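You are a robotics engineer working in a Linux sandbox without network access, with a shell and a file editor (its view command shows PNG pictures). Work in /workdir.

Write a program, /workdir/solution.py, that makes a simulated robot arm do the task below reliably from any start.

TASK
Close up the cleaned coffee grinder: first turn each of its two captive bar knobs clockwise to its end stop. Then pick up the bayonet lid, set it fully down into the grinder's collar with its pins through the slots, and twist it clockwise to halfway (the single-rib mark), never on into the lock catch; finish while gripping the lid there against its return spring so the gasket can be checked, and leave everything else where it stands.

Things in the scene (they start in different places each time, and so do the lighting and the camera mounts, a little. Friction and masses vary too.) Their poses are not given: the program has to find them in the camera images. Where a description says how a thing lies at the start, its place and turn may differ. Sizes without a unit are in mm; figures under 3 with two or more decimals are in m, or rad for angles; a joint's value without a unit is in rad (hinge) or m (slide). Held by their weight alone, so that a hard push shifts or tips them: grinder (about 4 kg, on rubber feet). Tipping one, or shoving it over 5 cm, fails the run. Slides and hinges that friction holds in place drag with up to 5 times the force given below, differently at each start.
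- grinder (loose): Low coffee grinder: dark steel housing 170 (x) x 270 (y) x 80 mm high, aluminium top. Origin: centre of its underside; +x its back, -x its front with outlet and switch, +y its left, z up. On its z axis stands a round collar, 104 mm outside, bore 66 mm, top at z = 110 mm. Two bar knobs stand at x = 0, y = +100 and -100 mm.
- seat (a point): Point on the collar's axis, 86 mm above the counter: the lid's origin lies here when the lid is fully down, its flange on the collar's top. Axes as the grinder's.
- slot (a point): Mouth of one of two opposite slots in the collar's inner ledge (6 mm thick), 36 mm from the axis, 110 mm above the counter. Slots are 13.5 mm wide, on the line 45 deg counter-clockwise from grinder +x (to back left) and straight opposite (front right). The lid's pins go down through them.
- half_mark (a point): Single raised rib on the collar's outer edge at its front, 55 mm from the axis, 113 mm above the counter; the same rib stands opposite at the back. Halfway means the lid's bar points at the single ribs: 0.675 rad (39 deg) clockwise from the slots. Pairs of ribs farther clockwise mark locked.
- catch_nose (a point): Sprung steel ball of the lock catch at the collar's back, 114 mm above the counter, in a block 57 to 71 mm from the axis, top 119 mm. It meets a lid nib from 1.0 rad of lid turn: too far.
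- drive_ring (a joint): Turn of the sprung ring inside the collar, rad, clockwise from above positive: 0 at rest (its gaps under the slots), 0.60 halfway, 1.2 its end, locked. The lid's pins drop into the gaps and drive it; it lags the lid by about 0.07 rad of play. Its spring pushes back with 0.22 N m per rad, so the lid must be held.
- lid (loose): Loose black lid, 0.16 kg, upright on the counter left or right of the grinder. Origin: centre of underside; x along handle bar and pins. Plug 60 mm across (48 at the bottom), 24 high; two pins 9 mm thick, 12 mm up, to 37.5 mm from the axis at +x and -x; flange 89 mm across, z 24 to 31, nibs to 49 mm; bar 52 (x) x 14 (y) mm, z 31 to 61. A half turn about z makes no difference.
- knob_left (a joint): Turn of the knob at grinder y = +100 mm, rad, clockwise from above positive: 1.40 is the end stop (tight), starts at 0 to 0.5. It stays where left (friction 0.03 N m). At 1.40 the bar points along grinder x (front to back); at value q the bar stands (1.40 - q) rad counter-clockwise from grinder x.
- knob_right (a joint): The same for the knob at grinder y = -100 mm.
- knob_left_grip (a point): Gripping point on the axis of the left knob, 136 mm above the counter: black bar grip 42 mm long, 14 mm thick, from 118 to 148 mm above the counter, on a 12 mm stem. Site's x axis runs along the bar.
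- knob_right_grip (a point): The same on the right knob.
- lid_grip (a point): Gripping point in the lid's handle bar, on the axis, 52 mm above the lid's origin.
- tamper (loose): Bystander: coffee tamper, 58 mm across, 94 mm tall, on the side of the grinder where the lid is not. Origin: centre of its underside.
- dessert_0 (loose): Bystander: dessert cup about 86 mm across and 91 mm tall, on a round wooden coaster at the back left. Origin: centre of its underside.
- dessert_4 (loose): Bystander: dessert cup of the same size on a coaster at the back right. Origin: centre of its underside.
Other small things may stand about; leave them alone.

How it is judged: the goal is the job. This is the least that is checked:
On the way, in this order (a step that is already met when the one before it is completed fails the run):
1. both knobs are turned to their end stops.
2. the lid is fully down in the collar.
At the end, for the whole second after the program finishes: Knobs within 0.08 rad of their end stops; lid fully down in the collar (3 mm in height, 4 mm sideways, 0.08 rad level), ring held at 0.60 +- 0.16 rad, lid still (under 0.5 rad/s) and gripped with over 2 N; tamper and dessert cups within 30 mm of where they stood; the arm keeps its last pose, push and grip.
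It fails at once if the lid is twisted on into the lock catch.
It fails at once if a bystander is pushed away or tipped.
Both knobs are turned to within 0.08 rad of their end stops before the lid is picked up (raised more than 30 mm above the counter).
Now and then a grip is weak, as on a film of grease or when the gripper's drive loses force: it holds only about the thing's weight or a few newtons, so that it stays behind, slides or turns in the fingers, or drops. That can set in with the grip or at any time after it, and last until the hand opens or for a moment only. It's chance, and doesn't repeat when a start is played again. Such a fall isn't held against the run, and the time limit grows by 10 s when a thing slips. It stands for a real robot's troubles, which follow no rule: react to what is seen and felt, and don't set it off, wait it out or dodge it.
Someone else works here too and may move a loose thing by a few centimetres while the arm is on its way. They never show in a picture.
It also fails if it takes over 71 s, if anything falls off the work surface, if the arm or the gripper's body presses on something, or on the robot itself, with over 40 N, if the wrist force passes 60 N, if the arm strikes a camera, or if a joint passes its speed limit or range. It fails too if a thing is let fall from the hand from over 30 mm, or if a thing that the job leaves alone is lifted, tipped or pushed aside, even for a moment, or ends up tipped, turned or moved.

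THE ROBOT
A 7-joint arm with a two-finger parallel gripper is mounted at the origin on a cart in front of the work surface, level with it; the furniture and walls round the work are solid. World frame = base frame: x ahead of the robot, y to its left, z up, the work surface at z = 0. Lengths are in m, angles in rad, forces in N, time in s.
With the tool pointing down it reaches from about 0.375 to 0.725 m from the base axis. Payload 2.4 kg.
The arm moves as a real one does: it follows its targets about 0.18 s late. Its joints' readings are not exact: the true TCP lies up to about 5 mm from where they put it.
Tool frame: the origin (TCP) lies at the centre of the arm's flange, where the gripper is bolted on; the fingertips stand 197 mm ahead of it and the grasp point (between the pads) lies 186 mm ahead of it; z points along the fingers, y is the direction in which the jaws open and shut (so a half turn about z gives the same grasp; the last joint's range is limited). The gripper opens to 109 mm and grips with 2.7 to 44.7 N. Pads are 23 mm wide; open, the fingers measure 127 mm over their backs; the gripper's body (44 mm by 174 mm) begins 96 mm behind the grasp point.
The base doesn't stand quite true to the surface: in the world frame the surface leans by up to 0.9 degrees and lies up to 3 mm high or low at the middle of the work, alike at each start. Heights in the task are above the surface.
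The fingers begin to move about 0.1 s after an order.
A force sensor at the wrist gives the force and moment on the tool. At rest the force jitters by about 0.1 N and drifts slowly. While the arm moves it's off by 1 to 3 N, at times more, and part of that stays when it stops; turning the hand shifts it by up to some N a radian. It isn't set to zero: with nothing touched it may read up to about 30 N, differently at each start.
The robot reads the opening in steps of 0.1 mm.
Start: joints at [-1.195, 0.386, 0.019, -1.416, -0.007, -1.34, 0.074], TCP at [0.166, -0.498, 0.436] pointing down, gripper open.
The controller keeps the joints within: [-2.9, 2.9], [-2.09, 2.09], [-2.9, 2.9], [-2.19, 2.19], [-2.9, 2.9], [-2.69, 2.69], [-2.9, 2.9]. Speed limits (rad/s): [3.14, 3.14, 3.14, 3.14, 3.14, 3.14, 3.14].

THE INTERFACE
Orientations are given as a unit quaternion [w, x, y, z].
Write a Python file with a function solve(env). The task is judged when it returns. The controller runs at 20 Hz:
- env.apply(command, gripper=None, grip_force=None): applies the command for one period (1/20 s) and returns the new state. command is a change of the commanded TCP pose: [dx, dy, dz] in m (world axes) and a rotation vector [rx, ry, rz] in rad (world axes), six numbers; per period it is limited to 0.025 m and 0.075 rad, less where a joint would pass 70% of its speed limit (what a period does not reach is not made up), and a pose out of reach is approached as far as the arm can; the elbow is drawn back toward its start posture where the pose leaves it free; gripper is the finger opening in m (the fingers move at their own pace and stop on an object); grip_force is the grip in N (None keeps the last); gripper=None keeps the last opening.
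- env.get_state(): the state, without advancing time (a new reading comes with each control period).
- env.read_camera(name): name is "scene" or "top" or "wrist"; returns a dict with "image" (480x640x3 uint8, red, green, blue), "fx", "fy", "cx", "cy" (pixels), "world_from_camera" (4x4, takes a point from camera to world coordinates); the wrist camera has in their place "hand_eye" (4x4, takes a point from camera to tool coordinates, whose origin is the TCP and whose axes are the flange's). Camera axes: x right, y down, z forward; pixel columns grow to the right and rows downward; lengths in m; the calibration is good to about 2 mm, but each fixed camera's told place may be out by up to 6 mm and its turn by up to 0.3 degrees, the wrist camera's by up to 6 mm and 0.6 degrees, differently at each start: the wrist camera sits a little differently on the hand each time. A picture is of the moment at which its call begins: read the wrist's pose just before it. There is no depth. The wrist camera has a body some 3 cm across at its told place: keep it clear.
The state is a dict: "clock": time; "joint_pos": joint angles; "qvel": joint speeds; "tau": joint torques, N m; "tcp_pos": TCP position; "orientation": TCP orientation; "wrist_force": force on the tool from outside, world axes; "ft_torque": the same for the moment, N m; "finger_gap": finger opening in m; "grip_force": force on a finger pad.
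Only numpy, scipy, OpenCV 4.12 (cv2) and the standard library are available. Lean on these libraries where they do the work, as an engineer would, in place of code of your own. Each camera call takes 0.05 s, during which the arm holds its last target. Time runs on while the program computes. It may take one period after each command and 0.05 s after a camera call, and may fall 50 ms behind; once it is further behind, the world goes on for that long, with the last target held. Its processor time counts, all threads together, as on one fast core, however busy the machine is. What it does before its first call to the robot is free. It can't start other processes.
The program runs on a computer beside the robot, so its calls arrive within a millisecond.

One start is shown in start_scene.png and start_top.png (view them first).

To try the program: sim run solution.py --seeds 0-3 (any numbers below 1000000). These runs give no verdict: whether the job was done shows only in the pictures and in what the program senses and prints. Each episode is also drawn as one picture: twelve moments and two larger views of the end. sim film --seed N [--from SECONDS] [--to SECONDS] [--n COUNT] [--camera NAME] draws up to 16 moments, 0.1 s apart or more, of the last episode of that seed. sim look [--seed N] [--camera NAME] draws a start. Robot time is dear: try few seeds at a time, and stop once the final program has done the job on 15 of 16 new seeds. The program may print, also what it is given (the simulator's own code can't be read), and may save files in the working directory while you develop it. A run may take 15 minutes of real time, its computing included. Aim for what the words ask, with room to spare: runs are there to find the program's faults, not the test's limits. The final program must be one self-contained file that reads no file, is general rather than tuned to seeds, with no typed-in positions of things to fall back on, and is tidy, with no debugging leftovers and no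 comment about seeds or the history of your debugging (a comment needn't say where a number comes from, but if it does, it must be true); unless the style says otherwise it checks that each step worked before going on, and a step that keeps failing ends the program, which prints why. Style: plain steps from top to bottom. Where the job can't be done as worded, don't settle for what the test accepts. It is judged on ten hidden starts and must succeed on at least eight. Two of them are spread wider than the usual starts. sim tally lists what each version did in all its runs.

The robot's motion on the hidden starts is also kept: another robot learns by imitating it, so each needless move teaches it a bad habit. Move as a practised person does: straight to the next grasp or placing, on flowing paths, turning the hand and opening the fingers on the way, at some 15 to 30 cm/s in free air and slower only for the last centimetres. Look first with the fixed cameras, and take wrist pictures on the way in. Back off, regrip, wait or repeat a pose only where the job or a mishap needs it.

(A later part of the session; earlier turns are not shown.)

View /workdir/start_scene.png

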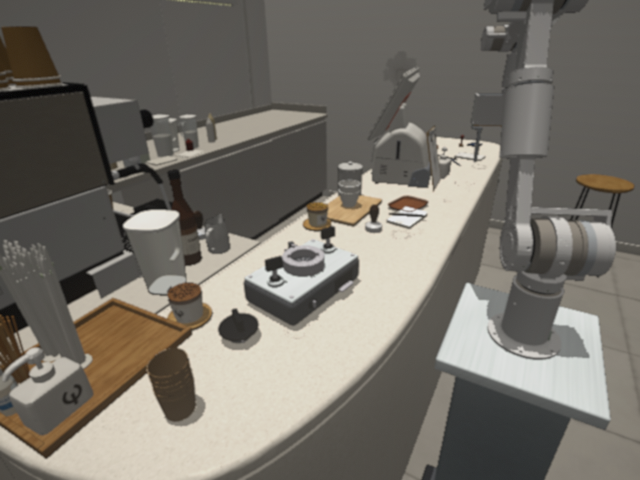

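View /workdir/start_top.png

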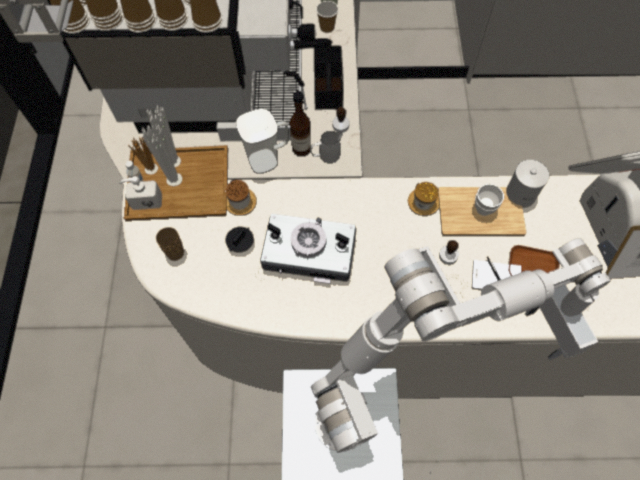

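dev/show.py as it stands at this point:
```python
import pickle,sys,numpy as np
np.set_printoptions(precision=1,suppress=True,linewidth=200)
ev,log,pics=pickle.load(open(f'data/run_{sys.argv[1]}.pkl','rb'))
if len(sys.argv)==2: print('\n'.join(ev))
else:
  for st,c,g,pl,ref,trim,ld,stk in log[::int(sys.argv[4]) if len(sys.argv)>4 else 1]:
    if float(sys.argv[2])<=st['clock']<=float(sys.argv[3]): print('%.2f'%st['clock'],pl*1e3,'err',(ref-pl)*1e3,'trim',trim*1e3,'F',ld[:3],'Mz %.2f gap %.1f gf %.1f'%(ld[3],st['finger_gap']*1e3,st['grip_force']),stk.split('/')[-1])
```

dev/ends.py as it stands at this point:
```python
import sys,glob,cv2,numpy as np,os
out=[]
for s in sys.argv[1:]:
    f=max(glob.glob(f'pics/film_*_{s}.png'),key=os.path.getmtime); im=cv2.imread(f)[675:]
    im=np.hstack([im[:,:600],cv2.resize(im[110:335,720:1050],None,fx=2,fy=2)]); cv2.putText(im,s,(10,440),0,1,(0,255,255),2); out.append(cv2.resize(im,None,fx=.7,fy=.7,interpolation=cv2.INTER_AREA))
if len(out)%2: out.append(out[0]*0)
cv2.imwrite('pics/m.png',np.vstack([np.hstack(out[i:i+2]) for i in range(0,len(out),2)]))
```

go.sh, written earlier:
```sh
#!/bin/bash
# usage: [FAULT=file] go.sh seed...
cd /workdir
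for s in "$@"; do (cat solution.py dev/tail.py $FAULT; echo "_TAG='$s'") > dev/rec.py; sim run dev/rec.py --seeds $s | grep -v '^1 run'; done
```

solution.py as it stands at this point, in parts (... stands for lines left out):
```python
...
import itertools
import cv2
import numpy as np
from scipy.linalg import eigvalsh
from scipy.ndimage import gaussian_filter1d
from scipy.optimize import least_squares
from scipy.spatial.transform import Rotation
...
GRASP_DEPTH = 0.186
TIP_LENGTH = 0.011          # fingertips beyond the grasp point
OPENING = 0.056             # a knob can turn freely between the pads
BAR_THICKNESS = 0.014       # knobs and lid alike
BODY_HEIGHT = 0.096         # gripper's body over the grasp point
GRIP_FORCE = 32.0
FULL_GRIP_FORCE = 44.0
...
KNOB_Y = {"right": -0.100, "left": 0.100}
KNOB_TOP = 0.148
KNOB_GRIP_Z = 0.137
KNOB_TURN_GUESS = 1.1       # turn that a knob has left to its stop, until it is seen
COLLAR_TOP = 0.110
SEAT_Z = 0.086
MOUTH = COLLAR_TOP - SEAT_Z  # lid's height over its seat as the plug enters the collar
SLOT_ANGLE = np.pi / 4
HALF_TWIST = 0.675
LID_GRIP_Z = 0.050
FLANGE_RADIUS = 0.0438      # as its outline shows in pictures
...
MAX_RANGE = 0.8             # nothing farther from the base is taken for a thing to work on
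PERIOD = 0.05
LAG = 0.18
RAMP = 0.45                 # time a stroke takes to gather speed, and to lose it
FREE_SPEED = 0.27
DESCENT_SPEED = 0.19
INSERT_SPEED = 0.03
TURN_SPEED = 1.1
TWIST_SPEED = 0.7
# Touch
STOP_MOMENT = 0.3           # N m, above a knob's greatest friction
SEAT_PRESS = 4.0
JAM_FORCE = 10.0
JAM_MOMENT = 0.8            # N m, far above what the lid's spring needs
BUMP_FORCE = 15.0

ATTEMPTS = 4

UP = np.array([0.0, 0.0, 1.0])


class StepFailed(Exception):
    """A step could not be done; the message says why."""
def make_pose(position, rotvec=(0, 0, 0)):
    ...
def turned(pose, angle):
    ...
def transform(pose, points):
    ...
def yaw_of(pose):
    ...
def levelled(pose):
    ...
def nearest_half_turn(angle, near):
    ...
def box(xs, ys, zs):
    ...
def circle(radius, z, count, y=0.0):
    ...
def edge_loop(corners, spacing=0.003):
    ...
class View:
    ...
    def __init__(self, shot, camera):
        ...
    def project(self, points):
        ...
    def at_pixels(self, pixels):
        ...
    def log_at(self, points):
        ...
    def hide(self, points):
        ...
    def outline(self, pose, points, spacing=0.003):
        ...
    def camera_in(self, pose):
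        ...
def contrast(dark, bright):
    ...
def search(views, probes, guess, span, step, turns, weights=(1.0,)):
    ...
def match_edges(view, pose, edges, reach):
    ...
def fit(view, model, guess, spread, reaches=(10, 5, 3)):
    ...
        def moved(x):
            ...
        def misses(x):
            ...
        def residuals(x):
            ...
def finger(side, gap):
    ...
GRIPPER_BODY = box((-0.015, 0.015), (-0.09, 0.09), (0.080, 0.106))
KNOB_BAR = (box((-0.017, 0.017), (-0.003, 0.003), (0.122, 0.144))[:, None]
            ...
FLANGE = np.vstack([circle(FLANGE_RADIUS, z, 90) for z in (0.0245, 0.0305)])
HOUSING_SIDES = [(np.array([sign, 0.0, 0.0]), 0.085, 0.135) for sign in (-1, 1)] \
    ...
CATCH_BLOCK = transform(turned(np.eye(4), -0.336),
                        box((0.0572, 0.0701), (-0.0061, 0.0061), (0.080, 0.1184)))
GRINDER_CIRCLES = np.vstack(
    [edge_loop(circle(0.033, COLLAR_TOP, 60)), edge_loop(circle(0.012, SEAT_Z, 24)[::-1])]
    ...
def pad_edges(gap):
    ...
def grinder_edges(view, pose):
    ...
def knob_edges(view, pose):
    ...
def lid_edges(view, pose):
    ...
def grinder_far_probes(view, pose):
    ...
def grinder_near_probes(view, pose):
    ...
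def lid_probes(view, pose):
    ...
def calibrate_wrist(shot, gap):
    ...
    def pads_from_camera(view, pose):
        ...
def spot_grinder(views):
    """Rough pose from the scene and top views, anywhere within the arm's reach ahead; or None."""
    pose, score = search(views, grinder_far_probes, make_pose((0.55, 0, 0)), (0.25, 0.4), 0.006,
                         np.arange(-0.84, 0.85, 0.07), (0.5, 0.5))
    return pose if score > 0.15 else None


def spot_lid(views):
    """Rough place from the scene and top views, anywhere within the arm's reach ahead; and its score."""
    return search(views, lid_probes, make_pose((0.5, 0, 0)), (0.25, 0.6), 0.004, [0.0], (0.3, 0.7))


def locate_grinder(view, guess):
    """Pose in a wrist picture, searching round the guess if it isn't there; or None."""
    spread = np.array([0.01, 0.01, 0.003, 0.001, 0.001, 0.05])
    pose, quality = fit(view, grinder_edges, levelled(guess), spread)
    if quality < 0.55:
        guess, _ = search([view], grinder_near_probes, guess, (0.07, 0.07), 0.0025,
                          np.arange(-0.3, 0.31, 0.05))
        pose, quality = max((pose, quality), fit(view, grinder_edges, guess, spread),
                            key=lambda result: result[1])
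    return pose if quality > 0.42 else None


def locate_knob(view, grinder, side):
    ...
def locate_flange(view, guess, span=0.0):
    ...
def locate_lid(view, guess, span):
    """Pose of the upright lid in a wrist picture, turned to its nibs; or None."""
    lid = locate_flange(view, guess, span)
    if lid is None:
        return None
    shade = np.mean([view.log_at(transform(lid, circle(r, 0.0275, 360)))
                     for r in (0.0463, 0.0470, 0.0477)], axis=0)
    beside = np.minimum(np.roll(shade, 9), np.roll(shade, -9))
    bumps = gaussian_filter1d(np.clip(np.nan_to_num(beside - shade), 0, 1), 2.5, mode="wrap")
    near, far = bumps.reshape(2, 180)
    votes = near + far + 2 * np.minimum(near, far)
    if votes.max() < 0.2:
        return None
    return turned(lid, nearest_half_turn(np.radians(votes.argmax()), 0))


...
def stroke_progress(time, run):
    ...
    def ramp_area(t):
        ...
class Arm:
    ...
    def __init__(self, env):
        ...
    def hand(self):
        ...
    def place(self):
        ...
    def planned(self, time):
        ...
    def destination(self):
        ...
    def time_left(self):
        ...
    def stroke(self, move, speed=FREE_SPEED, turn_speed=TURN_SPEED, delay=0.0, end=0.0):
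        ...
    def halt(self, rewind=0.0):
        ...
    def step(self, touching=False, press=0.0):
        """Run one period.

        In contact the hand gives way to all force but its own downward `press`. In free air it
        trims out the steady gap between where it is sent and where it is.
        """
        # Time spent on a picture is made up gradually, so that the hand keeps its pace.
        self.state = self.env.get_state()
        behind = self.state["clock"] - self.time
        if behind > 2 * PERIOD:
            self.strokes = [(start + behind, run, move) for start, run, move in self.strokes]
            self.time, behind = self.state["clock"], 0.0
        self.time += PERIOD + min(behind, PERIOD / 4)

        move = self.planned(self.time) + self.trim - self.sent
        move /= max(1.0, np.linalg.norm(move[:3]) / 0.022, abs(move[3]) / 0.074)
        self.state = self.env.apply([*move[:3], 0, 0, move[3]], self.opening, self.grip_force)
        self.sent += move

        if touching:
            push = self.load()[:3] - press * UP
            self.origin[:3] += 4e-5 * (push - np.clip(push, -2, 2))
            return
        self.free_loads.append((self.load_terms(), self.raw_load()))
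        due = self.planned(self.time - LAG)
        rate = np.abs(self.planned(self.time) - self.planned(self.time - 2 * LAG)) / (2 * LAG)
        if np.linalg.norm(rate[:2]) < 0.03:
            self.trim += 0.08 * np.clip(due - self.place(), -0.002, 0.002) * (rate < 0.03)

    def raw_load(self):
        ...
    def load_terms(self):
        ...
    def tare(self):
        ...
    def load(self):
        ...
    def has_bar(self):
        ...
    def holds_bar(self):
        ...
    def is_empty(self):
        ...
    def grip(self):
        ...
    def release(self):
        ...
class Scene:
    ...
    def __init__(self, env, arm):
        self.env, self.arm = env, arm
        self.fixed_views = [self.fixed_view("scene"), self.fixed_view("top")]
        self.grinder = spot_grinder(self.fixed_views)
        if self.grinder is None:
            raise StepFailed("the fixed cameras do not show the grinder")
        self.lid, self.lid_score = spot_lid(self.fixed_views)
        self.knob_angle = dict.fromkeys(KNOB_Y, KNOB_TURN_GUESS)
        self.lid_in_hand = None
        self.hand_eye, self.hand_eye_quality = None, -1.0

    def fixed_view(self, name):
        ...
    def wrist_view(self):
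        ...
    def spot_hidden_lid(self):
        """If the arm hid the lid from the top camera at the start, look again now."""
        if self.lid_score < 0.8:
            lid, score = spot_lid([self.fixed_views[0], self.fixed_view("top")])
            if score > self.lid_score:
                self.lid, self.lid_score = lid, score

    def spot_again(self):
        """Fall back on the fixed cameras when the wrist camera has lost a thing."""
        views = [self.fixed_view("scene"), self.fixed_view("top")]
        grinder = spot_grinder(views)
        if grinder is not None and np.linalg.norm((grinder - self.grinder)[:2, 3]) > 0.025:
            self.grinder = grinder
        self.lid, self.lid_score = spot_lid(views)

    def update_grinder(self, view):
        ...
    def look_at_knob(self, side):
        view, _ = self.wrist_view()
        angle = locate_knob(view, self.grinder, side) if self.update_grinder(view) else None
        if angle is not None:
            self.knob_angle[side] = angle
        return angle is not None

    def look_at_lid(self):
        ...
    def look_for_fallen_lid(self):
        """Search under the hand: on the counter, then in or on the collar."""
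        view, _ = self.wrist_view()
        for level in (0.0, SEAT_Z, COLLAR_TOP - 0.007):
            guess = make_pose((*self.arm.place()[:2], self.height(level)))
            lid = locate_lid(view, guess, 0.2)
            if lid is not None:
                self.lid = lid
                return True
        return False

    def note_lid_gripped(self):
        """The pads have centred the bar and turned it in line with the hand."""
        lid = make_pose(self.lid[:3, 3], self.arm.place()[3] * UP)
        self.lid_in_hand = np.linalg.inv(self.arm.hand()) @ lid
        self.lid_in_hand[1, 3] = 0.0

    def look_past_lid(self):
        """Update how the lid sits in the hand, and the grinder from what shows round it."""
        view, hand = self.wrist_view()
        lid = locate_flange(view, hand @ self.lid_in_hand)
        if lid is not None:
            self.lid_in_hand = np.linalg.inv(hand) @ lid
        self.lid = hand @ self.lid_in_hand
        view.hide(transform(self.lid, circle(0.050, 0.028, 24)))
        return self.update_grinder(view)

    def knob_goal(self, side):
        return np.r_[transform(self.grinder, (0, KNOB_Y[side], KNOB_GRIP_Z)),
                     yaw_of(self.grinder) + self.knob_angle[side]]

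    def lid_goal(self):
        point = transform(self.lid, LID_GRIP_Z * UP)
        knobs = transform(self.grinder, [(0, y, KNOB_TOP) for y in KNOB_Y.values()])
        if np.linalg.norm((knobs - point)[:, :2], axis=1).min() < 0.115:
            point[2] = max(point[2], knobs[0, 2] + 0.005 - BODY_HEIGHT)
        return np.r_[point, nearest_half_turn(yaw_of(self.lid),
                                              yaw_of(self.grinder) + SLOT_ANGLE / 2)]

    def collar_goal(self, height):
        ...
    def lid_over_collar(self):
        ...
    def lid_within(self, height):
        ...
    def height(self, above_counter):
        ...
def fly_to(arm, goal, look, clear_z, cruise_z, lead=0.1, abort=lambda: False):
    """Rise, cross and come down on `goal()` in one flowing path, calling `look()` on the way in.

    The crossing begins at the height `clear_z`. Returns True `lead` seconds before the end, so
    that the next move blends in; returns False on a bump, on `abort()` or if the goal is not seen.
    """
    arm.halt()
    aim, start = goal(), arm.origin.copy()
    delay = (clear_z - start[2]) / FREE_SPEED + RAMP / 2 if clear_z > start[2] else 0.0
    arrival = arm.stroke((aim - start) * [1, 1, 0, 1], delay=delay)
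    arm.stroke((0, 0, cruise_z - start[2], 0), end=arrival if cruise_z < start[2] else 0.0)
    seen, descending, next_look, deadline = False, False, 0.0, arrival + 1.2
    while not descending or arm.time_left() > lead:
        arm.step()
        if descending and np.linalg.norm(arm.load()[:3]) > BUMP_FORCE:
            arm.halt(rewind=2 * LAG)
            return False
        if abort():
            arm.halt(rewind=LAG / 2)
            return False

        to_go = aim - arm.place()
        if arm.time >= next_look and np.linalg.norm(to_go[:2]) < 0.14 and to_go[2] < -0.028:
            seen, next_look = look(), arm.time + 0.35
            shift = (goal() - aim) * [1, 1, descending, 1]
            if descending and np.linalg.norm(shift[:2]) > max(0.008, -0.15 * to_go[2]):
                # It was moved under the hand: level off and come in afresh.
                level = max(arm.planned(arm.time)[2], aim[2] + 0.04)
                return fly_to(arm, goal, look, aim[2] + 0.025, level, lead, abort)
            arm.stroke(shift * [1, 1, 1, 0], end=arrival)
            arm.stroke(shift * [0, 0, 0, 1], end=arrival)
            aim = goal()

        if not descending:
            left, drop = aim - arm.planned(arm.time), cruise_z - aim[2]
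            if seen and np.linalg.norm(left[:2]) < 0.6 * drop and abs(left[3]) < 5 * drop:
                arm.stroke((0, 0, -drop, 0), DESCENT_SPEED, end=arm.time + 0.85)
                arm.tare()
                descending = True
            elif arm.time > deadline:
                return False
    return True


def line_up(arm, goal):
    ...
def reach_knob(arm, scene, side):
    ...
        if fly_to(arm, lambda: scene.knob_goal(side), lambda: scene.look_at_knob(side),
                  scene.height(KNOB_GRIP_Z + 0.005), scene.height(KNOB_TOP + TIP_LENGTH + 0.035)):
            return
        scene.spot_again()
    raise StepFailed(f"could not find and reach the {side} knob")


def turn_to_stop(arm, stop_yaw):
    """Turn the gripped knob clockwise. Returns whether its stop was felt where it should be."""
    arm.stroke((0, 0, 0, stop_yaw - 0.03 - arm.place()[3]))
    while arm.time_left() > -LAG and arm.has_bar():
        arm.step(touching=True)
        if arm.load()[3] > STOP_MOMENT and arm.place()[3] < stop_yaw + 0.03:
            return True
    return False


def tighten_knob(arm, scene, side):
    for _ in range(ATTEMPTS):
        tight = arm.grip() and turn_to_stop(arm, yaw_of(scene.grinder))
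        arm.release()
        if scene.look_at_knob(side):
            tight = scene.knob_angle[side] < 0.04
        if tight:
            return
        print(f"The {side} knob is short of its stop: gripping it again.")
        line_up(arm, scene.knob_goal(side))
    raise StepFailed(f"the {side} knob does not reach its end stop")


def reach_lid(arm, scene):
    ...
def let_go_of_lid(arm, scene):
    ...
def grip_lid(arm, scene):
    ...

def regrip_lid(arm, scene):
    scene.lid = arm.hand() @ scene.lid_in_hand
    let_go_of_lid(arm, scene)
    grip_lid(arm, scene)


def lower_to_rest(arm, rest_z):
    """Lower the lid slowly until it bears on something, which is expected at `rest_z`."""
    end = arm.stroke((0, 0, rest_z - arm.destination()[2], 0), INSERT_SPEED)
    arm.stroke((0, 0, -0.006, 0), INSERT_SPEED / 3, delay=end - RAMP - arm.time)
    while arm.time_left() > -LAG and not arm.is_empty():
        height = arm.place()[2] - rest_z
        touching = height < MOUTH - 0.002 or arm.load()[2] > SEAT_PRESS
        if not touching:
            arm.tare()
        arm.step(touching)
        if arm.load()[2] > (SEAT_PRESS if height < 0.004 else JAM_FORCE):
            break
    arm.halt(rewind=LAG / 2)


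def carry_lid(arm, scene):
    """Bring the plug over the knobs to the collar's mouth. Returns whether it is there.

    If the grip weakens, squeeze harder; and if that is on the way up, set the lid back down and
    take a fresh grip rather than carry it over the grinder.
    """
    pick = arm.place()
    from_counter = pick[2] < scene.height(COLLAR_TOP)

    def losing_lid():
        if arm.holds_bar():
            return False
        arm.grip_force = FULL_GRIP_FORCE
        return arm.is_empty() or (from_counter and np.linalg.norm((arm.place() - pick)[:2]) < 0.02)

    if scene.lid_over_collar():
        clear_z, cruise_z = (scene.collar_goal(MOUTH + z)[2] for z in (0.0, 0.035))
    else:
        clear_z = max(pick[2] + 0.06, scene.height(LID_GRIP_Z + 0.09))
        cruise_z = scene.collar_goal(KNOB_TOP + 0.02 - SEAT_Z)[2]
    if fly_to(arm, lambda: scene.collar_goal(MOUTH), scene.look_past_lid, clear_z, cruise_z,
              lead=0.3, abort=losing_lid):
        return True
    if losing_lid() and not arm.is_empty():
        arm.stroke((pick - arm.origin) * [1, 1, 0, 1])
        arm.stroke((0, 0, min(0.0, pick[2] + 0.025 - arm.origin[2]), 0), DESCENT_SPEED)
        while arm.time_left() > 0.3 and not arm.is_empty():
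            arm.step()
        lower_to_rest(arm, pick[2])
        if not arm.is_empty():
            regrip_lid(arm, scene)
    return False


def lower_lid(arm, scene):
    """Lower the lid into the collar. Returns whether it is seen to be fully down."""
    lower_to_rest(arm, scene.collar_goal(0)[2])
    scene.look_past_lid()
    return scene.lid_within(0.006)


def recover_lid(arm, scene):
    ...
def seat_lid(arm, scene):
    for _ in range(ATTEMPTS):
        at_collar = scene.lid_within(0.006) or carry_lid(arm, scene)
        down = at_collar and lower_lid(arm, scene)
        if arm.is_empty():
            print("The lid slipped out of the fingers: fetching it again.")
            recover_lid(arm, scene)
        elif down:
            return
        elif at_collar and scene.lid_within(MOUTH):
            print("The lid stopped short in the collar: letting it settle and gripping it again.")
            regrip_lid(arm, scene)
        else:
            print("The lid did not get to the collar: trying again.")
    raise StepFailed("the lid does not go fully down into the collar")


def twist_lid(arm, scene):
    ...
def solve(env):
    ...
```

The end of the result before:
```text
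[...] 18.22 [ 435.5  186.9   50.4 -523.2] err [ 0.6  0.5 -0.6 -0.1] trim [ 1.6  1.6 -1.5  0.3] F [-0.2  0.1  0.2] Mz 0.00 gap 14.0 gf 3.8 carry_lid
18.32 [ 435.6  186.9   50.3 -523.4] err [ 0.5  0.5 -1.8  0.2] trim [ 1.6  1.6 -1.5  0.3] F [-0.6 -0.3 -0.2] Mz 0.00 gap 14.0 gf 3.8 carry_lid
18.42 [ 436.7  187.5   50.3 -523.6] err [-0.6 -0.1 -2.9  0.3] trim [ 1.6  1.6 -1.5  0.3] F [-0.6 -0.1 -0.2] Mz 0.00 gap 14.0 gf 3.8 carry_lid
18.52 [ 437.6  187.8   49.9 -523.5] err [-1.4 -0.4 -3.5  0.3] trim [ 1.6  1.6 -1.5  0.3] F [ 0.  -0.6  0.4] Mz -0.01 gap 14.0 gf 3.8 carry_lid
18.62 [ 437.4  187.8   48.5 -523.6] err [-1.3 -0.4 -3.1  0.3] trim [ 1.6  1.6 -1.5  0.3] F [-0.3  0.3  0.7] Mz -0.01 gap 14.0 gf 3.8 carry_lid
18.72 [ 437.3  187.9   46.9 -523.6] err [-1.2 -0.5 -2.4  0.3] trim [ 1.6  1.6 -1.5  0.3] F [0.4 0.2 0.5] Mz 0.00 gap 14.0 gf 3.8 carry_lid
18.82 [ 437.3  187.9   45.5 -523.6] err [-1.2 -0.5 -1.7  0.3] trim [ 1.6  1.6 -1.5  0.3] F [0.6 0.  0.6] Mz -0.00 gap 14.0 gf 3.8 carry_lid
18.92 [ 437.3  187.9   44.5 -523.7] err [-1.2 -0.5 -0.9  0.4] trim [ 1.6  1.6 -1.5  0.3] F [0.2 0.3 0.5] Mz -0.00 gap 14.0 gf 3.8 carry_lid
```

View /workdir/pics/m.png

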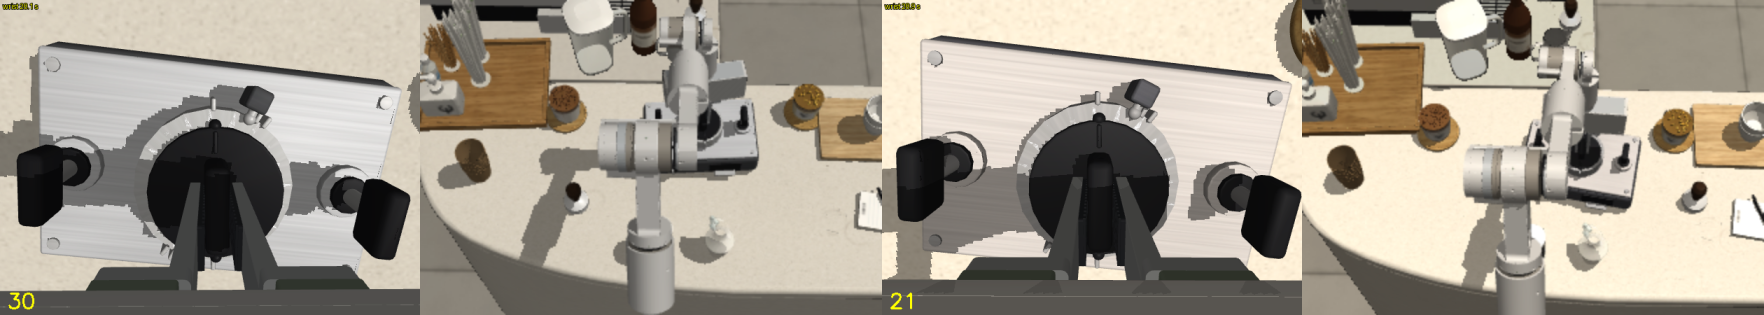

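```bash
cd /workdir; python3 - <<'E'
exec(open('dev/ed.py').read())
between("def spot_lid","def locate_grinder",'''def unturned_lid(position, grinder):
    """A lid of unknown turn, given a hand yaw that suits the slots and the last joint's range."""
    bearing = np.arctan2(position[1], position[0])
    yaw = np.clip(yaw_of(grinder) + SLOT_ANGLE / 2, bearing - 0.9, bearing + 0.9)
    return make_pose(position, yaw * UP)


def spot_lid(views, grinder):
    """Rough pose from the scene and top views, anywhere within reach ahead; and its score."""
    pose, score = search(views, lid_probes, make_pose((0.5, 0, 0)), (0.25, 0.6), 0.004,
                         [0.0], (0.3, 0.7))
    return unturned_lid(pose[:3, 3], grinder), score


''')
rep("within the arm's reach ahead; or None","within reach ahead; or None")
rep("spot_lid(self.fixed_views)","spot_lid(self.fixed_views, self.grinder)")
rep('self.fixed_view("top")])','self.fixed_view("top")], self.grinder)')
rep("= spot_lid(views)","= spot_lid(views, self.grinder)")
rep("guess = make_pose((*self.arm.place()[:2], self.height(level)))","guess = unturned_lid((*self.arm.place()[:2], self.height(level)), self.grinder)")
rep('''nearest_half_turn(yaw_of(self.lid),
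                                              yaw_of(self.grinder) + SLOT_ANGLE / 2)]''','yaw_of(self.lid)]')
rep('''    def lid_goal(self):
''','''    def lid_goal(self):
        """The hand's place on the lid's bar: higher if a knob lies under the gripper's body."""
''')
rep("turned to its nibs; or None","turned the short way to its nibs; or None")
rep("        self.lid_in_hand = None\n","        self.lid_in_hand, self.pick_place = None, None\n")
rep("        lid = make_pose(self.lid[:3, 3], self.arm.place()[3] * UP)","        self.pick_place = self.arm.place()\n        lid = make_pose(self.lid[:3, 3], self.pick_place[3] * UP)")
rep('''and the grinder from what shows round it."""''','''and the grinder from what shows round it.

        Both are known from earlier pictures, so the goal counts as seen in any case.
        """''')
rep("        return self.update_grinder(view)\n","        self.update_grinder(view)\n        return True\n")
rep("seen, descending, next_look, deadline = False, False, 0.0, arrival + 1.2","seen, descending, next_look = False, False, 0.0")
rep("elif arm.time > deadline:","elif arm.time > arrival + (3.0 if seen else 1.0):")
between("def lower_to_rest","    while arm.time_left() > -LAG and not",'''def lower_to_rest(arm, rest_z, beyond):
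    """Lower the lid slowly until it bears on something, at most `beyond` under `rest_z`."""
    end = arm.stroke((0, 0, rest_z - arm.destination()[2], 0), INSERT_SPEED)
    if beyond:
        arm.stroke((0, 0, -beyond, 0), INSERT_SPEED / 3, delay=end - RAMP - arm.time)
''')
between("def carry_lid","def lower_lid",'''def put_lid_back(arm, pick):
    """Set the lid down where it was picked up, slowly enough for one that has slid."""
    if arm.destination()[2] < pick[2] + 0.005:
        return
    arm.stroke((pick - arm.origin) * [1, 1, 0, 1])
    arm.stroke((0, 0, min(0.0, pick[2] + 0.025 - arm.origin[2]), 0), DESCENT_SPEED)
    while arm.time_left() > 0.3 and not arm.is_empty():
        arm.step()
    lower_to_rest(arm, pick[2], 0.0)


def carry_lid(arm, scene):
    """Bring the plug over the knobs to the collar's mouth. Returns whether it is there.

    If the grip weakens, squeeze harder; and if that is on the way up from the counter, set the
    lid back down and take a fresh grip rather than carry it over the grinder.
    """
    pick = scene.pick_place

    def must_stop():
        if not arm.holds_bar():
            arm.grip_force = FULL_GRIP_FORCE
        rising = pick[2] < COLLAR_TOP and np.linalg.norm((arm.place() - pick)[:2]) < 0.02
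        return arm.is_empty() or (rising and arm.grip_force == FULL_GRIP_FORCE)

    if scene.lid_over_collar():
        clear_z, cruise_z = (scene.collar_goal(MOUTH + z)[2] for z in (0.0, 0.035))
    else:
        clear_z = max(pick[2] + 0.06, scene.height(LID_GRIP_Z + 0.09))
        cruise_z = scene.collar_goal(KNOB_TOP + 0.02 - SEAT_Z)[2]
    if fly_to(arm, lambda: scene.collar_goal(MOUTH), scene.look_past_lid, clear_z, cruise_z,
              lead=0.3, abort=must_stop):
        return True
    if must_stop() and not arm.is_empty():
        print("The grip on the lid has weakened: setting it down to grip it again.")
        put_lid_back(arm, pick)
        if not arm.is_empty():
            regrip_lid(arm, scene)
    return False


''')
rep("lower_to_rest(arm, scene.collar_goal(0)[2])","lower_to_rest(arm, scene.collar_goal(0)[2], 0.006)")
rep('''        else:
            print("The lid did not get to the collar: trying again.")
''','')
rep("ATTEMPTS = 4","ATTEMPTS = 5")
rep("        self.state = self.env.get_state()\n        behind","        self.state = self.env.get_state()\n        behind")
save()
E
cat > dev/f_mis.py <<'E'
# wrong rough lid place; lid seems to jump late in the descent; knob slips early; first insertion misaligned
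_F={'spot':0,'jump':True,'jam':True,'t':None}
_sl=spot_lid
def spot_lid(v,g):
    p,s=_sl(v,g); _F['spot']+=1
    if _F['spot']==1: p=p.copy(); p[:2,3]=(.45,-.25)
    return p,s
_lg=Scene.lid_goal
def _lg2(s):
    if 'reach_lid' in _ctx['stack'] and s.arm.place()[2]<.135 and np.linalg.norm((s.arm.place()-_lg(s))[:2])<.05: _F['jump']=False
    return _lg(s)+np.array([.02,.025,0,0])*_F['jump']
Scene.lid_goal=_lg2
_cg=Scene.collar_goal
def _cg2(s,h):
    r=_cg(s,h)+np.array([.002,0,0,.2])*_F['jam']
    if 'lower_lid' in _ctx['stack']: _F['jam']=False
    return r
Scene.collar_goal=_cg2
def _fault(env,c,g,f):
    t=env.get_state()['clock']
    if 'turn_to_stop' in _ctx['stack']:
        _F['t']=_F['t'] or t
        if .5<t-_F['t']<.9: g=.03
    return c,g,f
E
FAULT=dev/f_mis.py dev/go.sh 1; python3 dev/show.py 1 | grep -vE 'locate_(grinder|flange)'; python3 dev/ends.py 1
```

View /workdir/pics/m.png

```bash
cd /workdir; awk 'length>100' solution.py; wc -l solution.py; sed -n '1,65p;/- the arm/,$p' solution.py
```

```text
seed 1: ran (32.01 s, 0.31 s of it while the program computed)
  peaks (forces smoothed over 0.04 s; joint_speed as a share of its limit): {'wrist_N': 16.82, 'joint_speed': 0.49}
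  printed:
    The right knob is short of its stop: gripping it again.
    The lid stopped short in the collar: letting it settle and gripping it again.
    The lid stopped short in the collar: letting it settle and gripping it again.
    Done: both knobs are tight and the lid is held at the halfway mark.
seed 1 drawn, picture: /workdir/pics/film_24_1.png
0.10 #1 spot_grinder [532. -24.   0. 280.] 
0.18 #1 spot_lid [408.  348.    0.  672.7] 1.000 
2.43 #2 calibrate_wrist [  67.3   -0.2   21.8 1573.8] 0.961 [0.96]
2.48 #2 locate_knob 1.190 [0.71]
2.78 #3 locate_knob 1.187 [0.8]
3.13 #4 locate_knob 1.191 [0.62]
3.53 #4 fly_to True 
4.68 #4 turn_to_stop False 
4.98 #5 locate_knob 0.950 [0.65]
5.48 #5 line_up None 
7.38 #5 turn_to_stop True 
7.78 #6 locate_knob -0.000 [0.55]
8.78 #7 locate_knob 1.242 [0.89]
9.13 #8 locate_knob 1.242 [0.88]
9.48 #9 locate_knob 1.249 [0.8]
9.83 #9 fly_to True 
11.98 #9 turn_to_stop True 
12.38 #10 locate_knob 0.001 [0.52]
13.58 #11 locate_lid None 
13.93 #12 locate_lid None 
14.28 #13 locate_lid None 
14.63 #14 locate_lid None 
14.98 #15 locate_lid None 
15.13 #15 fly_to False 
15.23 #17 spot_grinder [538. -30.   0. 280.] 
15.31 #17 spot_lid [408.  348.    0.  656.8] 1.000 
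17.46 #18 locate_lid [ 410.1  341.6    0.6 -180.9] 
17.81 #19 locate_lid [ 410.1  342.     1.2 -163.5] 
18.21 #20 locate_lid [ 409.8  342.1    0.9 -180.9] 
18.56 #21 locate_lid [ 409.9  341.9    0.6 -180.9] 
18.66 #22 locate_lid [ 409.9  341.8    0.5 -180.9] 
19.01 #23 locate_lid [ 410.1  341.6    0.6 -163.5] 
19.46 #23 fly_to True 
19.46 #23 fly_to True 
19.46 #23 reach_lid None 
19.91 #23 grip_lid None 
22.86 #26 fly_to True 
22.86 #26 carry_lid True 
23.66 #27 lower_lid False 
24.06 #28 locate_lid None 
24.46 #28 line_up None 
24.91 #28 grip_lid None 
24.91 #28 regrip_lid None 
26.16 #30 fly_to True 
26.16 #30 carry_lid True 
27.16 #31 lower_lid False 
27.56 #32 locate_lid [ 534.1  -42.    84.  1064.5] 
27.96 #32 line_up None 
28.41 #32 grip_lid None 
28.41 #32 regrip_lid None 
28.81 #33 lower_lid True 
28.81 #33 seat_lid None 
30.61 #34 twist_lid None
```

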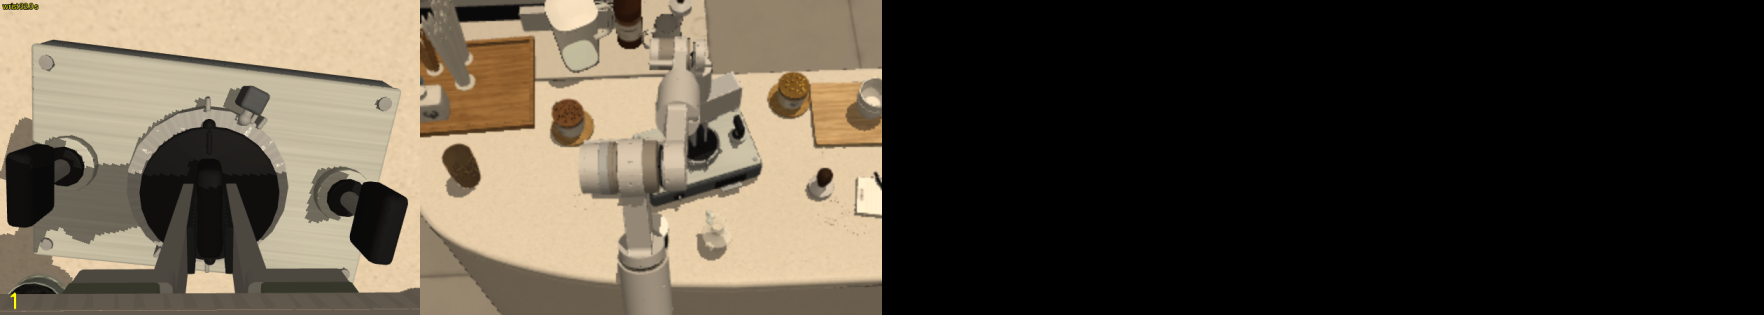

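```text
914 solution.py
"""Close the coffee grinder: tighten both knobs, seat the lid, twist it halfway and hold it.

The fixed cameras find the grinder and the lid roughly. The wrist camera, calibrated on the
finger pads, refines each pose on the way in. Contacts are guided by the wrist force.
Poses are 4x4 matrices; lengths are in m, angles in rad, forces in N.
"""
import itertools

import cv2
import numpy as np
from scipy.linalg import eigvalsh
from scipy.ndimage import gaussian_filter1d
from scipy.optimize import least_squares
from scipy.spatial.transform import Rotation

cv2.setNumThreads(1)

# Gripper
GRASP_DEPTH = 0.186
TIP_LENGTH = 0.011          # fingertips beyond the grasp point
OPENING = 0.056             # a knob can turn freely between the pads
BAR_THICKNESS = 0.014       # knobs and lid alike
BODY_HEIGHT = 0.096         # gripper's body over the grasp point
GRIP_FORCE = 32.0
FULL_GRIP_FORCE = 44.0

# Grinder and lid
KNOB_Y = {"right": -0.100, "left": 0.100}
KNOB_TOP = 0.148
KNOB_GRIP_Z = 0.137
KNOB_TURN_GUESS = 1.1       # turn that a knob has left to its stop, until it is seen
COLLAR_TOP = 0.110
SEAT_Z = 0.086
MOUTH = COLLAR_TOP - SEAT_Z  # lid's height over its seat as the plug enters the collar
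SLOT_ANGLE = np.pi / 4
HALF_TWIST = 0.675
LID_GRIP_Z = 0.050
FLANGE_RADIUS = 0.0438      # as its outline shows in pictures

# Motion
MAX_RANGE = 0.8             # nothing farther from the base is taken for a thing to work on
PERIOD = 0.05
LAG = 0.18
RAMP = 0.45                 # time a stroke takes to gather speed, and to lose it
FREE_SPEED = 0.27
DESCENT_SPEED = 0.19
INSERT_SPEED = 0.03
TURN_SPEED = 1.1
TWIST_SPEED = 0.7

# Touch
STOP_MOMENT = 0.3           # N m, above a knob's greatest friction
SEAT_PRESS = 4.0
JAM_FORCE = 10.0
JAM_MOMENT = 0.8            # N m, far above what the lid's spring needs
BUMP_FORCE = 15.0

ATTEMPTS = 5

UP = np.array([0.0, 0.0, 1.0])


class StepFailed(Exception):
    """A step could not be done; the message says why."""

# ---------------------------------------------------------------- the arm

def stroke_progress(time, run):
    """Share done of a stroke that takes `run` at full speed and has a smooth ramp at each end."""
    def ramp_area(t):
        u = np.clip(t / RAMP, 0, 1)
        return RAMP * (u ** 3 - u ** 4 / 2) + max(t - RAMP, 0)
    return (ramp_area(time) - ramp_area(time - run)) / run


class Arm:
    """Moves the grasp point, fingers down, as a sum of smooth strokes that may overlap.

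    A place is (x, y, z, yaw); a load is the force and the moment about z.
    """

    def __init__(self, env):
        self.env = env
        self.state = env.get_state()
        self.time = self.state["clock"]
        self.sent = np.r_[self.state["tcp_pos"] - GRASP_DEPTH * UP, yaw_of(self.hand())]
        self.origin = self.sent.copy()
        self.strokes = []
        self.trim = np.zeros(4)
        self.opening, self.grip_force = OPENING, GRIP_FORCE
        self.free_loads = []
        self.load_model = np.zeros((3, 4))

    def hand(self):
        turn = Rotation.from_quat(self.state["orientation"], scalar_first=True)
        return make_pose(self.state["tcp_pos"], turn.as_rotvec())

    def place(self):
        hand = self.hand()
        return np.r_[transform(hand, GRASP_DEPTH * UP),
                     nearest_half_turn(yaw_of(hand), self.sent[3])]

    def planned(self, time):
        return self.origin + sum(move * stroke_progress(time - start, run)
                                 for start, run, move in self.strokes)

    def destination(self):
        return self.origin + sum(move for _, _, move in self.strokes)

    def time_left(self):
        ends = [start + run + RAMP for start, run, _ in self.strokes]
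        return max(ends, default=-np.inf) - self.time

    def stroke(self, move, speed=FREE_SPEED, turn_speed=TURN_SPEED, delay=0.0, end=0.0):
        """Add a relative move that ends no sooner than `end`. Returns the time it ends."""
        move, start = np.array(move, float), self.time + delay
        run = max(np.linalg.norm(move[:3]) / speed, abs(move[3]) / turn_speed,
                  end - start - RAMP, PERIOD)
        self.strokes.append((start, run, move))
        return start + run + RAMP

    def halt(self, rewind=0.0):
        """Drop all strokes and stay where the plan was `rewind` seconds ago."""
        self.origin, self.strokes = self.planned(self.time - rewind), []

    def step(self, touching=False, press=0.0):
        """Run one period.

        In contact the hand gives way to all force but its own downward `press`. In free air it
        trims out the steady gap between where it is sent and where it is.
        """
        # Time spent on a picture is made up gradually, so that the hand keeps its pace.
        self.state = self.env.get_state()
        behind = self.state["clock"] - self.time
        if behind > 2 * PERIOD:
            self.strokes = [(start + behind, run, move) for start, run, move in self.strokes]
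            self.time, behind = self.state["clock"], 0.0
        self.time += PERIOD + min(behind, PERIOD / 4)

        move = self.planned(self.time) + self.trim - self.sent
        move /= max(1.0, np.linalg.norm(move[:3]) / 0.022, abs(move[3]) / 0.074)
        self.state = self.env.apply([*move[:3], 0, 0, move[3]], self.opening, self.grip_force)
        self.sent += move

        if touching:
            push = self.load()[:3] - press * UP
            self.origin[:3] += 4e-5 * (push - np.clip(push, -2, 2))
            return
        self.free_loads.append((self.load_terms(), self.raw_load()))
        due = self.planned(self.time - LAG)
        rate = np.abs(self.planned(self.time) - self.planned(self.time - 2 * LAG)) / (2 * LAG)
        if np.linalg.norm(rate[:2]) < 0.03:
            self.trim += 0.08 * np.clip(due - self.place(), -0.002, 0.002) * (rate < 0.03)

    def raw_load(self):
        return np.r_[self.state["wrist_force"], self.state["ft_torque"][2]]

    def load_terms(self):
        yaw = yaw_of(self.hand())
        return np.array([1.0, np.cos(yaw), np.sin(yaw)])

    def tare(self):
        """Zero the load here, allowing for how the reading has varied with yaw in free air."""
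        terms, loads = map(np.array, zip(*self.free_loads))
        self.load_model = np.linalg.lstsq(terms, loads, rcond=None)[0]
        self.load_model[0] += (loads - terms @ self.load_model)[-4:].mean(axis=0)

    def load(self):
        return self.raw_load() - self.load_terms() @ self.load_model

    def has_bar(self):
        """Whether a bar lies flat between the pads."""
        return abs(self.state["finger_gap"] - BAR_THICKNESS) < 0.0015

    def holds_bar(self):
        return self.has_bar() and self.state["grip_force"] > 0.6 * GRIP_FORCE

    def is_empty(self):
        return self.state["finger_gap"] < BAR_THICKNESS / 2

    def grip(self):
        """Close on a bar as the hand comes to rest. Returns whether it is firmly held."""
        self.opening, self.grip_force = 0.0, GRIP_FORCE
        for _ in range(16):
            touching = self.state["finger_gap"] < BAR_THICKNESS + 0.018
            if not touching:
                self.tare()
            self.step(touching)
            if self.holds_bar():
                return True
        return False

    def release(self):
        """Stop, and open until the wrist camera sees what lies between the fingers."""
        self.halt(rewind=LAG / 2)
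        self.opening = OPENING
        for _ in range(20):
            self.step(touching=True)
            if self.state["finger_gap"] > 0.04:
                return
        raise StepFailed("the gripper does not open")


# ---------------------------------------------------------------- what is known of the scene

class Scene:
    """The latest poses of the grinder, its knobs and the lid, and the hand's goals on them."""

    def __init__(self, env, arm):
        self.env, self.arm = env, arm
        self.fixed_views = [self.fixed_view("scene"), self.fixed_view("top")]
        self.grinder = spot_grinder(self.fixed_views)
        if self.grinder is None:
            raise StepFailed("the fixed cameras do not show the grinder")
        self.lid, self.lid_score = spot_lid(self.fixed_views, self.grinder)
        self.knob_angle = dict.fromkeys(KNOB_Y, KNOB_TURN_GUESS)
        self.lid_in_hand, self.pick_place = None, None
        self.hand_eye, self.hand_eye_quality = None, -1.0

    def fixed_view(self, name):
        shot = self.env.read_camera(name)
        return View(shot, shot["world_from_camera"])

    def wrist_view(self):
        """A wrist picture with the gripper blanked out, and the hand's pose at that moment."""
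        self.arm.state = self.env.get_state()
        shot = self.env.read_camera("wrist")
        hand, gap = self.arm.hand(), self.arm.state["finger_gap"]
        if self.hand_eye_quality < 0.88 and gap > 0.05:
            hand_eye, quality = calibrate_wrist(shot, gap)
            if quality > self.hand_eye_quality:
                self.hand_eye, self.hand_eye_quality = hand_eye, quality
        view = View(shot, hand @ self.hand_eye)
        for part in (finger(-1, gap), finger(1, gap), GRIPPER_BODY):
            view.hide(transform(hand, part))
        return view, hand

    def spot_hidden_lid(self):
        """If the arm hid the lid from the top camera at the start, look again now."""
        if self.lid_score < 0.8:
            lid, score = spot_lid([self.fixed_views[0], self.fixed_view("top")], self.grinder)
            if score > self.lid_score:
                self.lid, self.lid_score = lid, score

    def spot_again(self):
        """Fall back on the fixed cameras when the wrist camera has lost a thing."""
        views = [self.fixed_view("scene"), self.fixed_view("top")]
        grinder = spot_grinder(views)
        if grinder is not None and np.linalg.norm((grinder - self.grinder)[:2, 3]) > 0.025:
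            self.grinder = grinder
        self.lid, self.lid_score = spot_lid(views, self.grinder)

    def update_grinder(self, view):
        grinder = locate_grinder(view, self.grinder)
        if grinder is not None:
            self.grinder = grinder
        return grinder is not None

    def look_at_knob(self, side):
        view, _ = self.wrist_view()
        angle = locate_knob(view, self.grinder, side) if self.update_grinder(view) else None
        if angle is not None:
            self.knob_angle[side] = angle
        return angle is not None

    def look_at_lid(self):
        lid = locate_lid(self.wrist_view()[0], self.lid, 0.09)
        if lid is not None:
            self.lid = lid
        return lid is not None

    def look_for_fallen_lid(self):
        """Search under the hand: on the counter, then in or on the collar."""
        view, _ = self.wrist_view()
        for level in (0.0, SEAT_Z, COLLAR_TOP - 0.007):
            guess = unturned_lid((*self.arm.place()[:2], self.height(level)), self.grinder)
            lid = locate_lid(view, guess, 0.2)
            if lid is not None:
                self.lid = lid
                return True
        return False

    def note_lid_gripped(self):
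        """The pads have centred the bar and turned it in line with the hand."""
        self.pick_place = self.arm.place()
        lid = make_pose(self.lid[:3, 3], self.pick_place[3] * UP)
        self.lid_in_hand = np.linalg.inv(self.arm.hand()) @ lid
        self.lid_in_hand[1, 3] = 0.0

    def look_past_lid(self):
        """Update how the lid sits in the hand, and the grinder from what shows round it.

        Both are known from earlier pictures, so the goal counts as seen in any case.
        """
        view, hand = self.wrist_view()
        lid = locate_flange(view, hand @ self.lid_in_hand)
        if lid is not None:
            self.lid_in_hand = np.linalg.inv(hand) @ lid
        self.lid = hand @ self.lid_in_hand
        view.hide(transform(self.lid, circle(0.050, 0.028, 24)))
        self.update_grinder(view)
        return True

    def knob_goal(self, side):
        return np.r_[transform(self.grinder, (0, KNOB_Y[side], KNOB_GRIP_Z)),
                     yaw_of(self.grinder) + self.knob_angle[side]]

    def lid_goal(self):
        """The hand's place on the lid's bar: higher if a knob lies under the gripper's body."""
        point = transform(self.lid, LID_GRIP_Z * UP)
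        knobs = transform(self.grinder, [(0, y, KNOB_TOP) for y in KNOB_Y.values()])
        if np.linalg.norm((knobs - point)[:, :2], axis=1).min() < 0.115:
            point[2] = max(point[2], knobs[0, 2] + 0.005 - BODY_HEIGHT)
        return np.r_[point, yaw_of(self.lid)]

    def collar_goal(self, height):
        """The hand's place that holds the lid, pins in line with the slots, over its seat."""
        grasp = transform(np.linalg.inv(self.lid_in_hand), GRASP_DEPTH * UP)
        seat = turned(self.grinder @ make_pose((SEAT_Z + height) * UP), SLOT_ANGLE)
        return np.r_[transform(seat, grasp), yaw_of(seat)]

    def lid_over_collar(self):
        return np.linalg.norm(self.lid[:2, 3] - self.grinder[:2, 3]) < 0.012

    def lid_within(self, height):
        """Whether the lid is in the collar, less than `height` over its seat."""
        return self.lid_over_collar() and self.lid[2, 3] < self.height(SEAT_Z + height)

    def height(self, above_counter):
        return self.grinder[2, 3] + above_counter


# ---------------------------------------------------------------- steps

def fly_to(arm, goal, look, clear_z, cruise_z, lead=0.1, abort=lambda: False):
    """Rise, cross and come down on `goal()` in one flowing path, calling `look()` on the way in.

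    The crossing begins at the height `clear_z`. Returns True `lead` seconds before the end, so
    that the next move blends in; returns False on a bump, on `abort()` or if the goal is not seen.
    """
    arm.halt()
    aim, start = goal(), arm.origin.copy()
    delay = (clear_z - start[2]) / FREE_SPEED + RAMP / 2 if clear_z > start[2] else 0.0
    arrival = arm.stroke((aim - start) * [1, 1, 0, 1], delay=delay)
    arm.stroke((0, 0, cruise_z - start[2], 0), end=arrival if cruise_z < start[2] else 0.0)
    seen, descending, next_look = False, False, 0.0
    while not descending or arm.time_left() > lead:
        arm.step()
        if descending and np.linalg.norm(arm.load()[:3]) > BUMP_FORCE:
            arm.halt(rewind=2 * LAG)
            return False
        if abort():
            arm.halt(rewind=LAG / 2)
            return False

        to_go = aim - arm.place()
        if arm.time >= next_look and np.linalg.norm(to_go[:2]) < 0.14 and to_go[2] < -0.028:
            seen, next_look = look(), arm.time + 0.35
            shift = (goal() - aim) * [1, 1, descending, 1]
            if descending and np.linalg.norm(shift[:2]) > max(0.008, -0.15 * to_go[2]):
                # It was moved under the hand: level off and come in afresh.
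                level = max(arm.planned(arm.time)[2], aim[2] + 0.04)
                return fly_to(arm, goal, look, aim[2] + 0.025, level, lead, abort)
            arm.stroke(shift * [1, 1, 1, 0], end=arrival)
            arm.stroke(shift * [0, 0, 0, 1], end=arrival)
            aim = goal()

        if not descending:
            left, drop = aim - arm.planned(arm.time), cruise_z - aim[2]
            if seen and np.linalg.norm(left[:2]) < 0.6 * drop and abs(left[3]) < 5 * drop:
                arm.stroke((0, 0, -drop, 0), DESCENT_SPEED, end=arm.time + 0.85)
                arm.tare()
                descending = True
            elif arm.time > arrival + (3.0 if seen else 1.0):
                return False
    return True


def line_up(arm, goal):
    """Square the open fingers with the bar that stands between them."""
    arm.halt()
    arm.stroke(goal - arm.origin, DESCENT_SPEED)
    while arm.time_left() > 0.1:
        arm.step()


def reach_knob(arm, scene, side):
    for _ in range(ATTEMPTS):
        if fly_to(arm, lambda: scene.knob_goal(side), lambda: scene.look_at_knob(side),
                  scene.height(KNOB_GRIP_Z + 0.005), scene.height(KNOB_TOP + TIP_LENGTH + 0.035)):
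            return
        scene.spot_again()
    raise StepFailed(f"could not find and reach the {side} knob")


def turn_to_stop(arm, stop_yaw):
    """Turn the gripped knob clockwise. Returns whether its stop was felt where it should be."""
    arm.stroke((0, 0, 0, stop_yaw - 0.03 - arm.place()[3]))
    while arm.time_left() > -LAG and arm.has_bar():
        arm.step(touching=True)
        if arm.load()[3] > STOP_MOMENT and arm.place()[3] < stop_yaw + 0.03:
            return True
    return False


def tighten_knob(arm, scene, side):
    for _ in range(ATTEMPTS):
        tight = arm.grip() and turn_to_stop(arm, yaw_of(scene.grinder))
        arm.release()
        if scene.look_at_knob(side):
            tight = scene.knob_angle[side] < 0.04
        if tight:
            return
        print(f"The {side} knob is short of its stop: gripping it again.")
        line_up(arm, scene.knob_goal(side))
    raise StepFailed(f"the {side} knob does not reach its end stop")


def reach_lid(arm, scene):
    for _ in range(ATTEMPTS):
        here, goal = arm.planned(arm.time), scene.lid_goal()
        if np.linalg.norm((goal - here)[:2]) < 0.02:
            clear_z, cruise_z = 0.0, max(here[2], goal[2] + 0.035)
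        else:
            clear_z = scene.height(KNOB_GRIP_Z + 0.005)
            cruise_z = max(scene.height(KNOB_TOP + TIP_LENGTH + 0.025), goal[2] + 0.045)
        if fly_to(arm, scene.lid_goal, scene.look_at_lid, clear_z, cruise_z):
            return
        scene.spot_again()
    raise StepFailed("could not find the lid standing upright and reach it")


def let_go_of_lid(arm, scene):
    """Open round the supported lid and line up for a fresh grip."""
    arm.release()
    scene.look_at_lid()
    line_up(arm, scene.lid_goal())


def grip_lid(arm, scene):
    for _ in range(ATTEMPTS):
        if arm.grip():
            scene.note_lid_gripped()
            return
        print("No firm hold on the lid: gripping it again.")
        let_go_of_lid(arm, scene)
    raise StepFailed("could not get a firm hold on the lid")


def regrip_lid(arm, scene):
    scene.lid = arm.hand() @ scene.lid_in_hand
    let_go_of_lid(arm, scene)
    grip_lid(arm, scene)


def lower_to_rest(arm, rest_z, beyond):
    """Lower the lid slowly until it bears on something, at most `beyond` under `rest_z`."""
    end = arm.stroke((0, 0, rest_z - arm.destination()[2], 0), INSERT_SPEED)
    if beyond:
        arm.stroke((0, 0, -beyond, 0), INSERT_SPEED / 3, delay=end - RAMP - arm.time)
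    while arm.time_left() > -LAG and not arm.is_empty():
        height = arm.place()[2] - rest_z
        touching = height < MOUTH - 0.002 or arm.load()[2] > SEAT_PRESS
        if not touching:
            arm.tare()
        arm.step(touching)
        if arm.load()[2] > (SEAT_PRESS if height < 0.004 else JAM_FORCE):
            break
    arm.halt(rewind=LAG / 2)


def put_lid_back(arm, pick):
    """Set the lid down where it was picked up, slowly enough for one that has slid."""
    if arm.destination()[2] < pick[2] + 0.005:
        return
    arm.stroke((pick - arm.origin) * [1, 1, 0, 1])
    arm.stroke((0, 0, min(0.0, pick[2] + 0.025 - arm.origin[2]), 0), DESCENT_SPEED)
    while arm.time_left() > 0.3 and not arm.is_empty():
        arm.step()
    lower_to_rest(arm, pick[2], 0.0)


def carry_lid(arm, scene):
    """Bring the plug over the knobs to the collar's mouth. Returns whether it is there.

    If the grip weakens, squeeze harder; and if that is on the way up from the counter, set the
    lid back down and take a fresh grip rather than carry it over the grinder.
    """
    pick = scene.pick_place

    def must_stop():
        if not arm.holds_bar():
            arm.grip_force = FULL_GRIP_FORCE
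        rising = pick[2] < COLLAR_TOP and np.linalg.norm((arm.place() - pick)[:2]) < 0.02
        return arm.is_empty() or (rising and arm.grip_force == FULL_GRIP_FORCE)

    if scene.lid_over_collar():
        clear_z, cruise_z = (scene.collar_goal(MOUTH + z)[2] for z in (0.0, 0.035))
    else:
        clear_z = max(pick[2] + 0.06, scene.height(LID_GRIP_Z + 0.09))
        cruise_z = scene.collar_goal(KNOB_TOP + 0.02 - SEAT_Z)[2]
    if fly_to(arm, lambda: scene.collar_goal(MOUTH), scene.look_past_lid, clear_z, cruise_z,
              lead=0.3, abort=must_stop):
        return True
    if must_stop() and not arm.is_empty():
        print("The grip on the lid has weakened: setting it down to grip it again.")
        put_lid_back(arm, pick)
        if not arm.is_empty():
            regrip_lid(arm, scene)
    return False


def lower_lid(arm, scene):
    """Lower the lid into the collar. Returns whether it is seen to be fully down."""
    lower_to_rest(arm, scene.collar_goal(0)[2], 0.006)
    scene.look_past_lid()
    return scene.lid_within(0.006)


def recover_lid(arm, scene):
    """Find the lid after it has left the fingers, and take hold of it again."""
    arm.release()
    for _ in range(ATTEMPTS):
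        if scene.look_for_fallen_lid():
            break
        for _ in range(6):      # it may still be rocking
            arm.step()
    else:
        scene.spot_again()
    reach_lid(arm, scene)
    grip_lid(arm, scene)


def seat_lid(arm, scene):
    for _ in range(ATTEMPTS):
        at_collar = scene.lid_within(0.006) or carry_lid(arm, scene)
        down = at_collar and lower_lid(arm, scene)
        if arm.is_empty():
            print("The lid slipped out of the fingers: fetching it again.")
            recover_lid(arm, scene)
        elif down:
            return
        elif at_collar and scene.lid_within(MOUTH):
            print("The lid stopped short in the collar: letting it settle and gripping it again.")
            regrip_lid(arm, scene)
    raise StepFailed("the lid does not go fully down into the collar")


def twist_lid(arm, scene):
    """Twist the seated lid to the single ribs and keep holding it there."""
    for _ in range(ATTEMPTS):
        half_mark = yaw_of(scene.grinder) + SLOT_ANGLE - HALF_TWIST
        arm.stroke((0, 0, 0, half_mark - arm.place()[3]), turn_speed=TWIST_SPEED)
        while arm.time_left() > -2 * LAG and arm.has_bar() and arm.load()[3] < JAM_MOMENT:
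            arm.step(touching=True, press=SEAT_PRESS)
        scene.look_past_lid()
        if arm.holds_bar() and abs(arm.place()[3] - half_mark) < 0.03 and scene.lid_within(0.006):
            return
        print("The lid is not held firmly at the mark: gripping it again.")
        regrip_lid(arm, scene)
        seat_lid(arm, scene)
    raise StepFailed("could not hold the lid at the halfway mark")


def solve(env):
    try:
        arm = Arm(env)
        scene = Scene(env, arm)
        reach_knob(arm, scene, "right")
        tighten_knob(arm, scene, "right")
        reach_knob(arm, scene, "left")
        tighten_knob(arm, scene, "left")
        scene.spot_hidden_lid()
        reach_lid(arm, scene)
        grip_lid(arm, scene)
        seat_lid(arm, scene)
        twist_lid(arm, scene)
        print("Done: both knobs are tight and the lid is held at the halfway mark.")
    except StepFailed as reason:
        print(f"Stopped: {reason}.")
```

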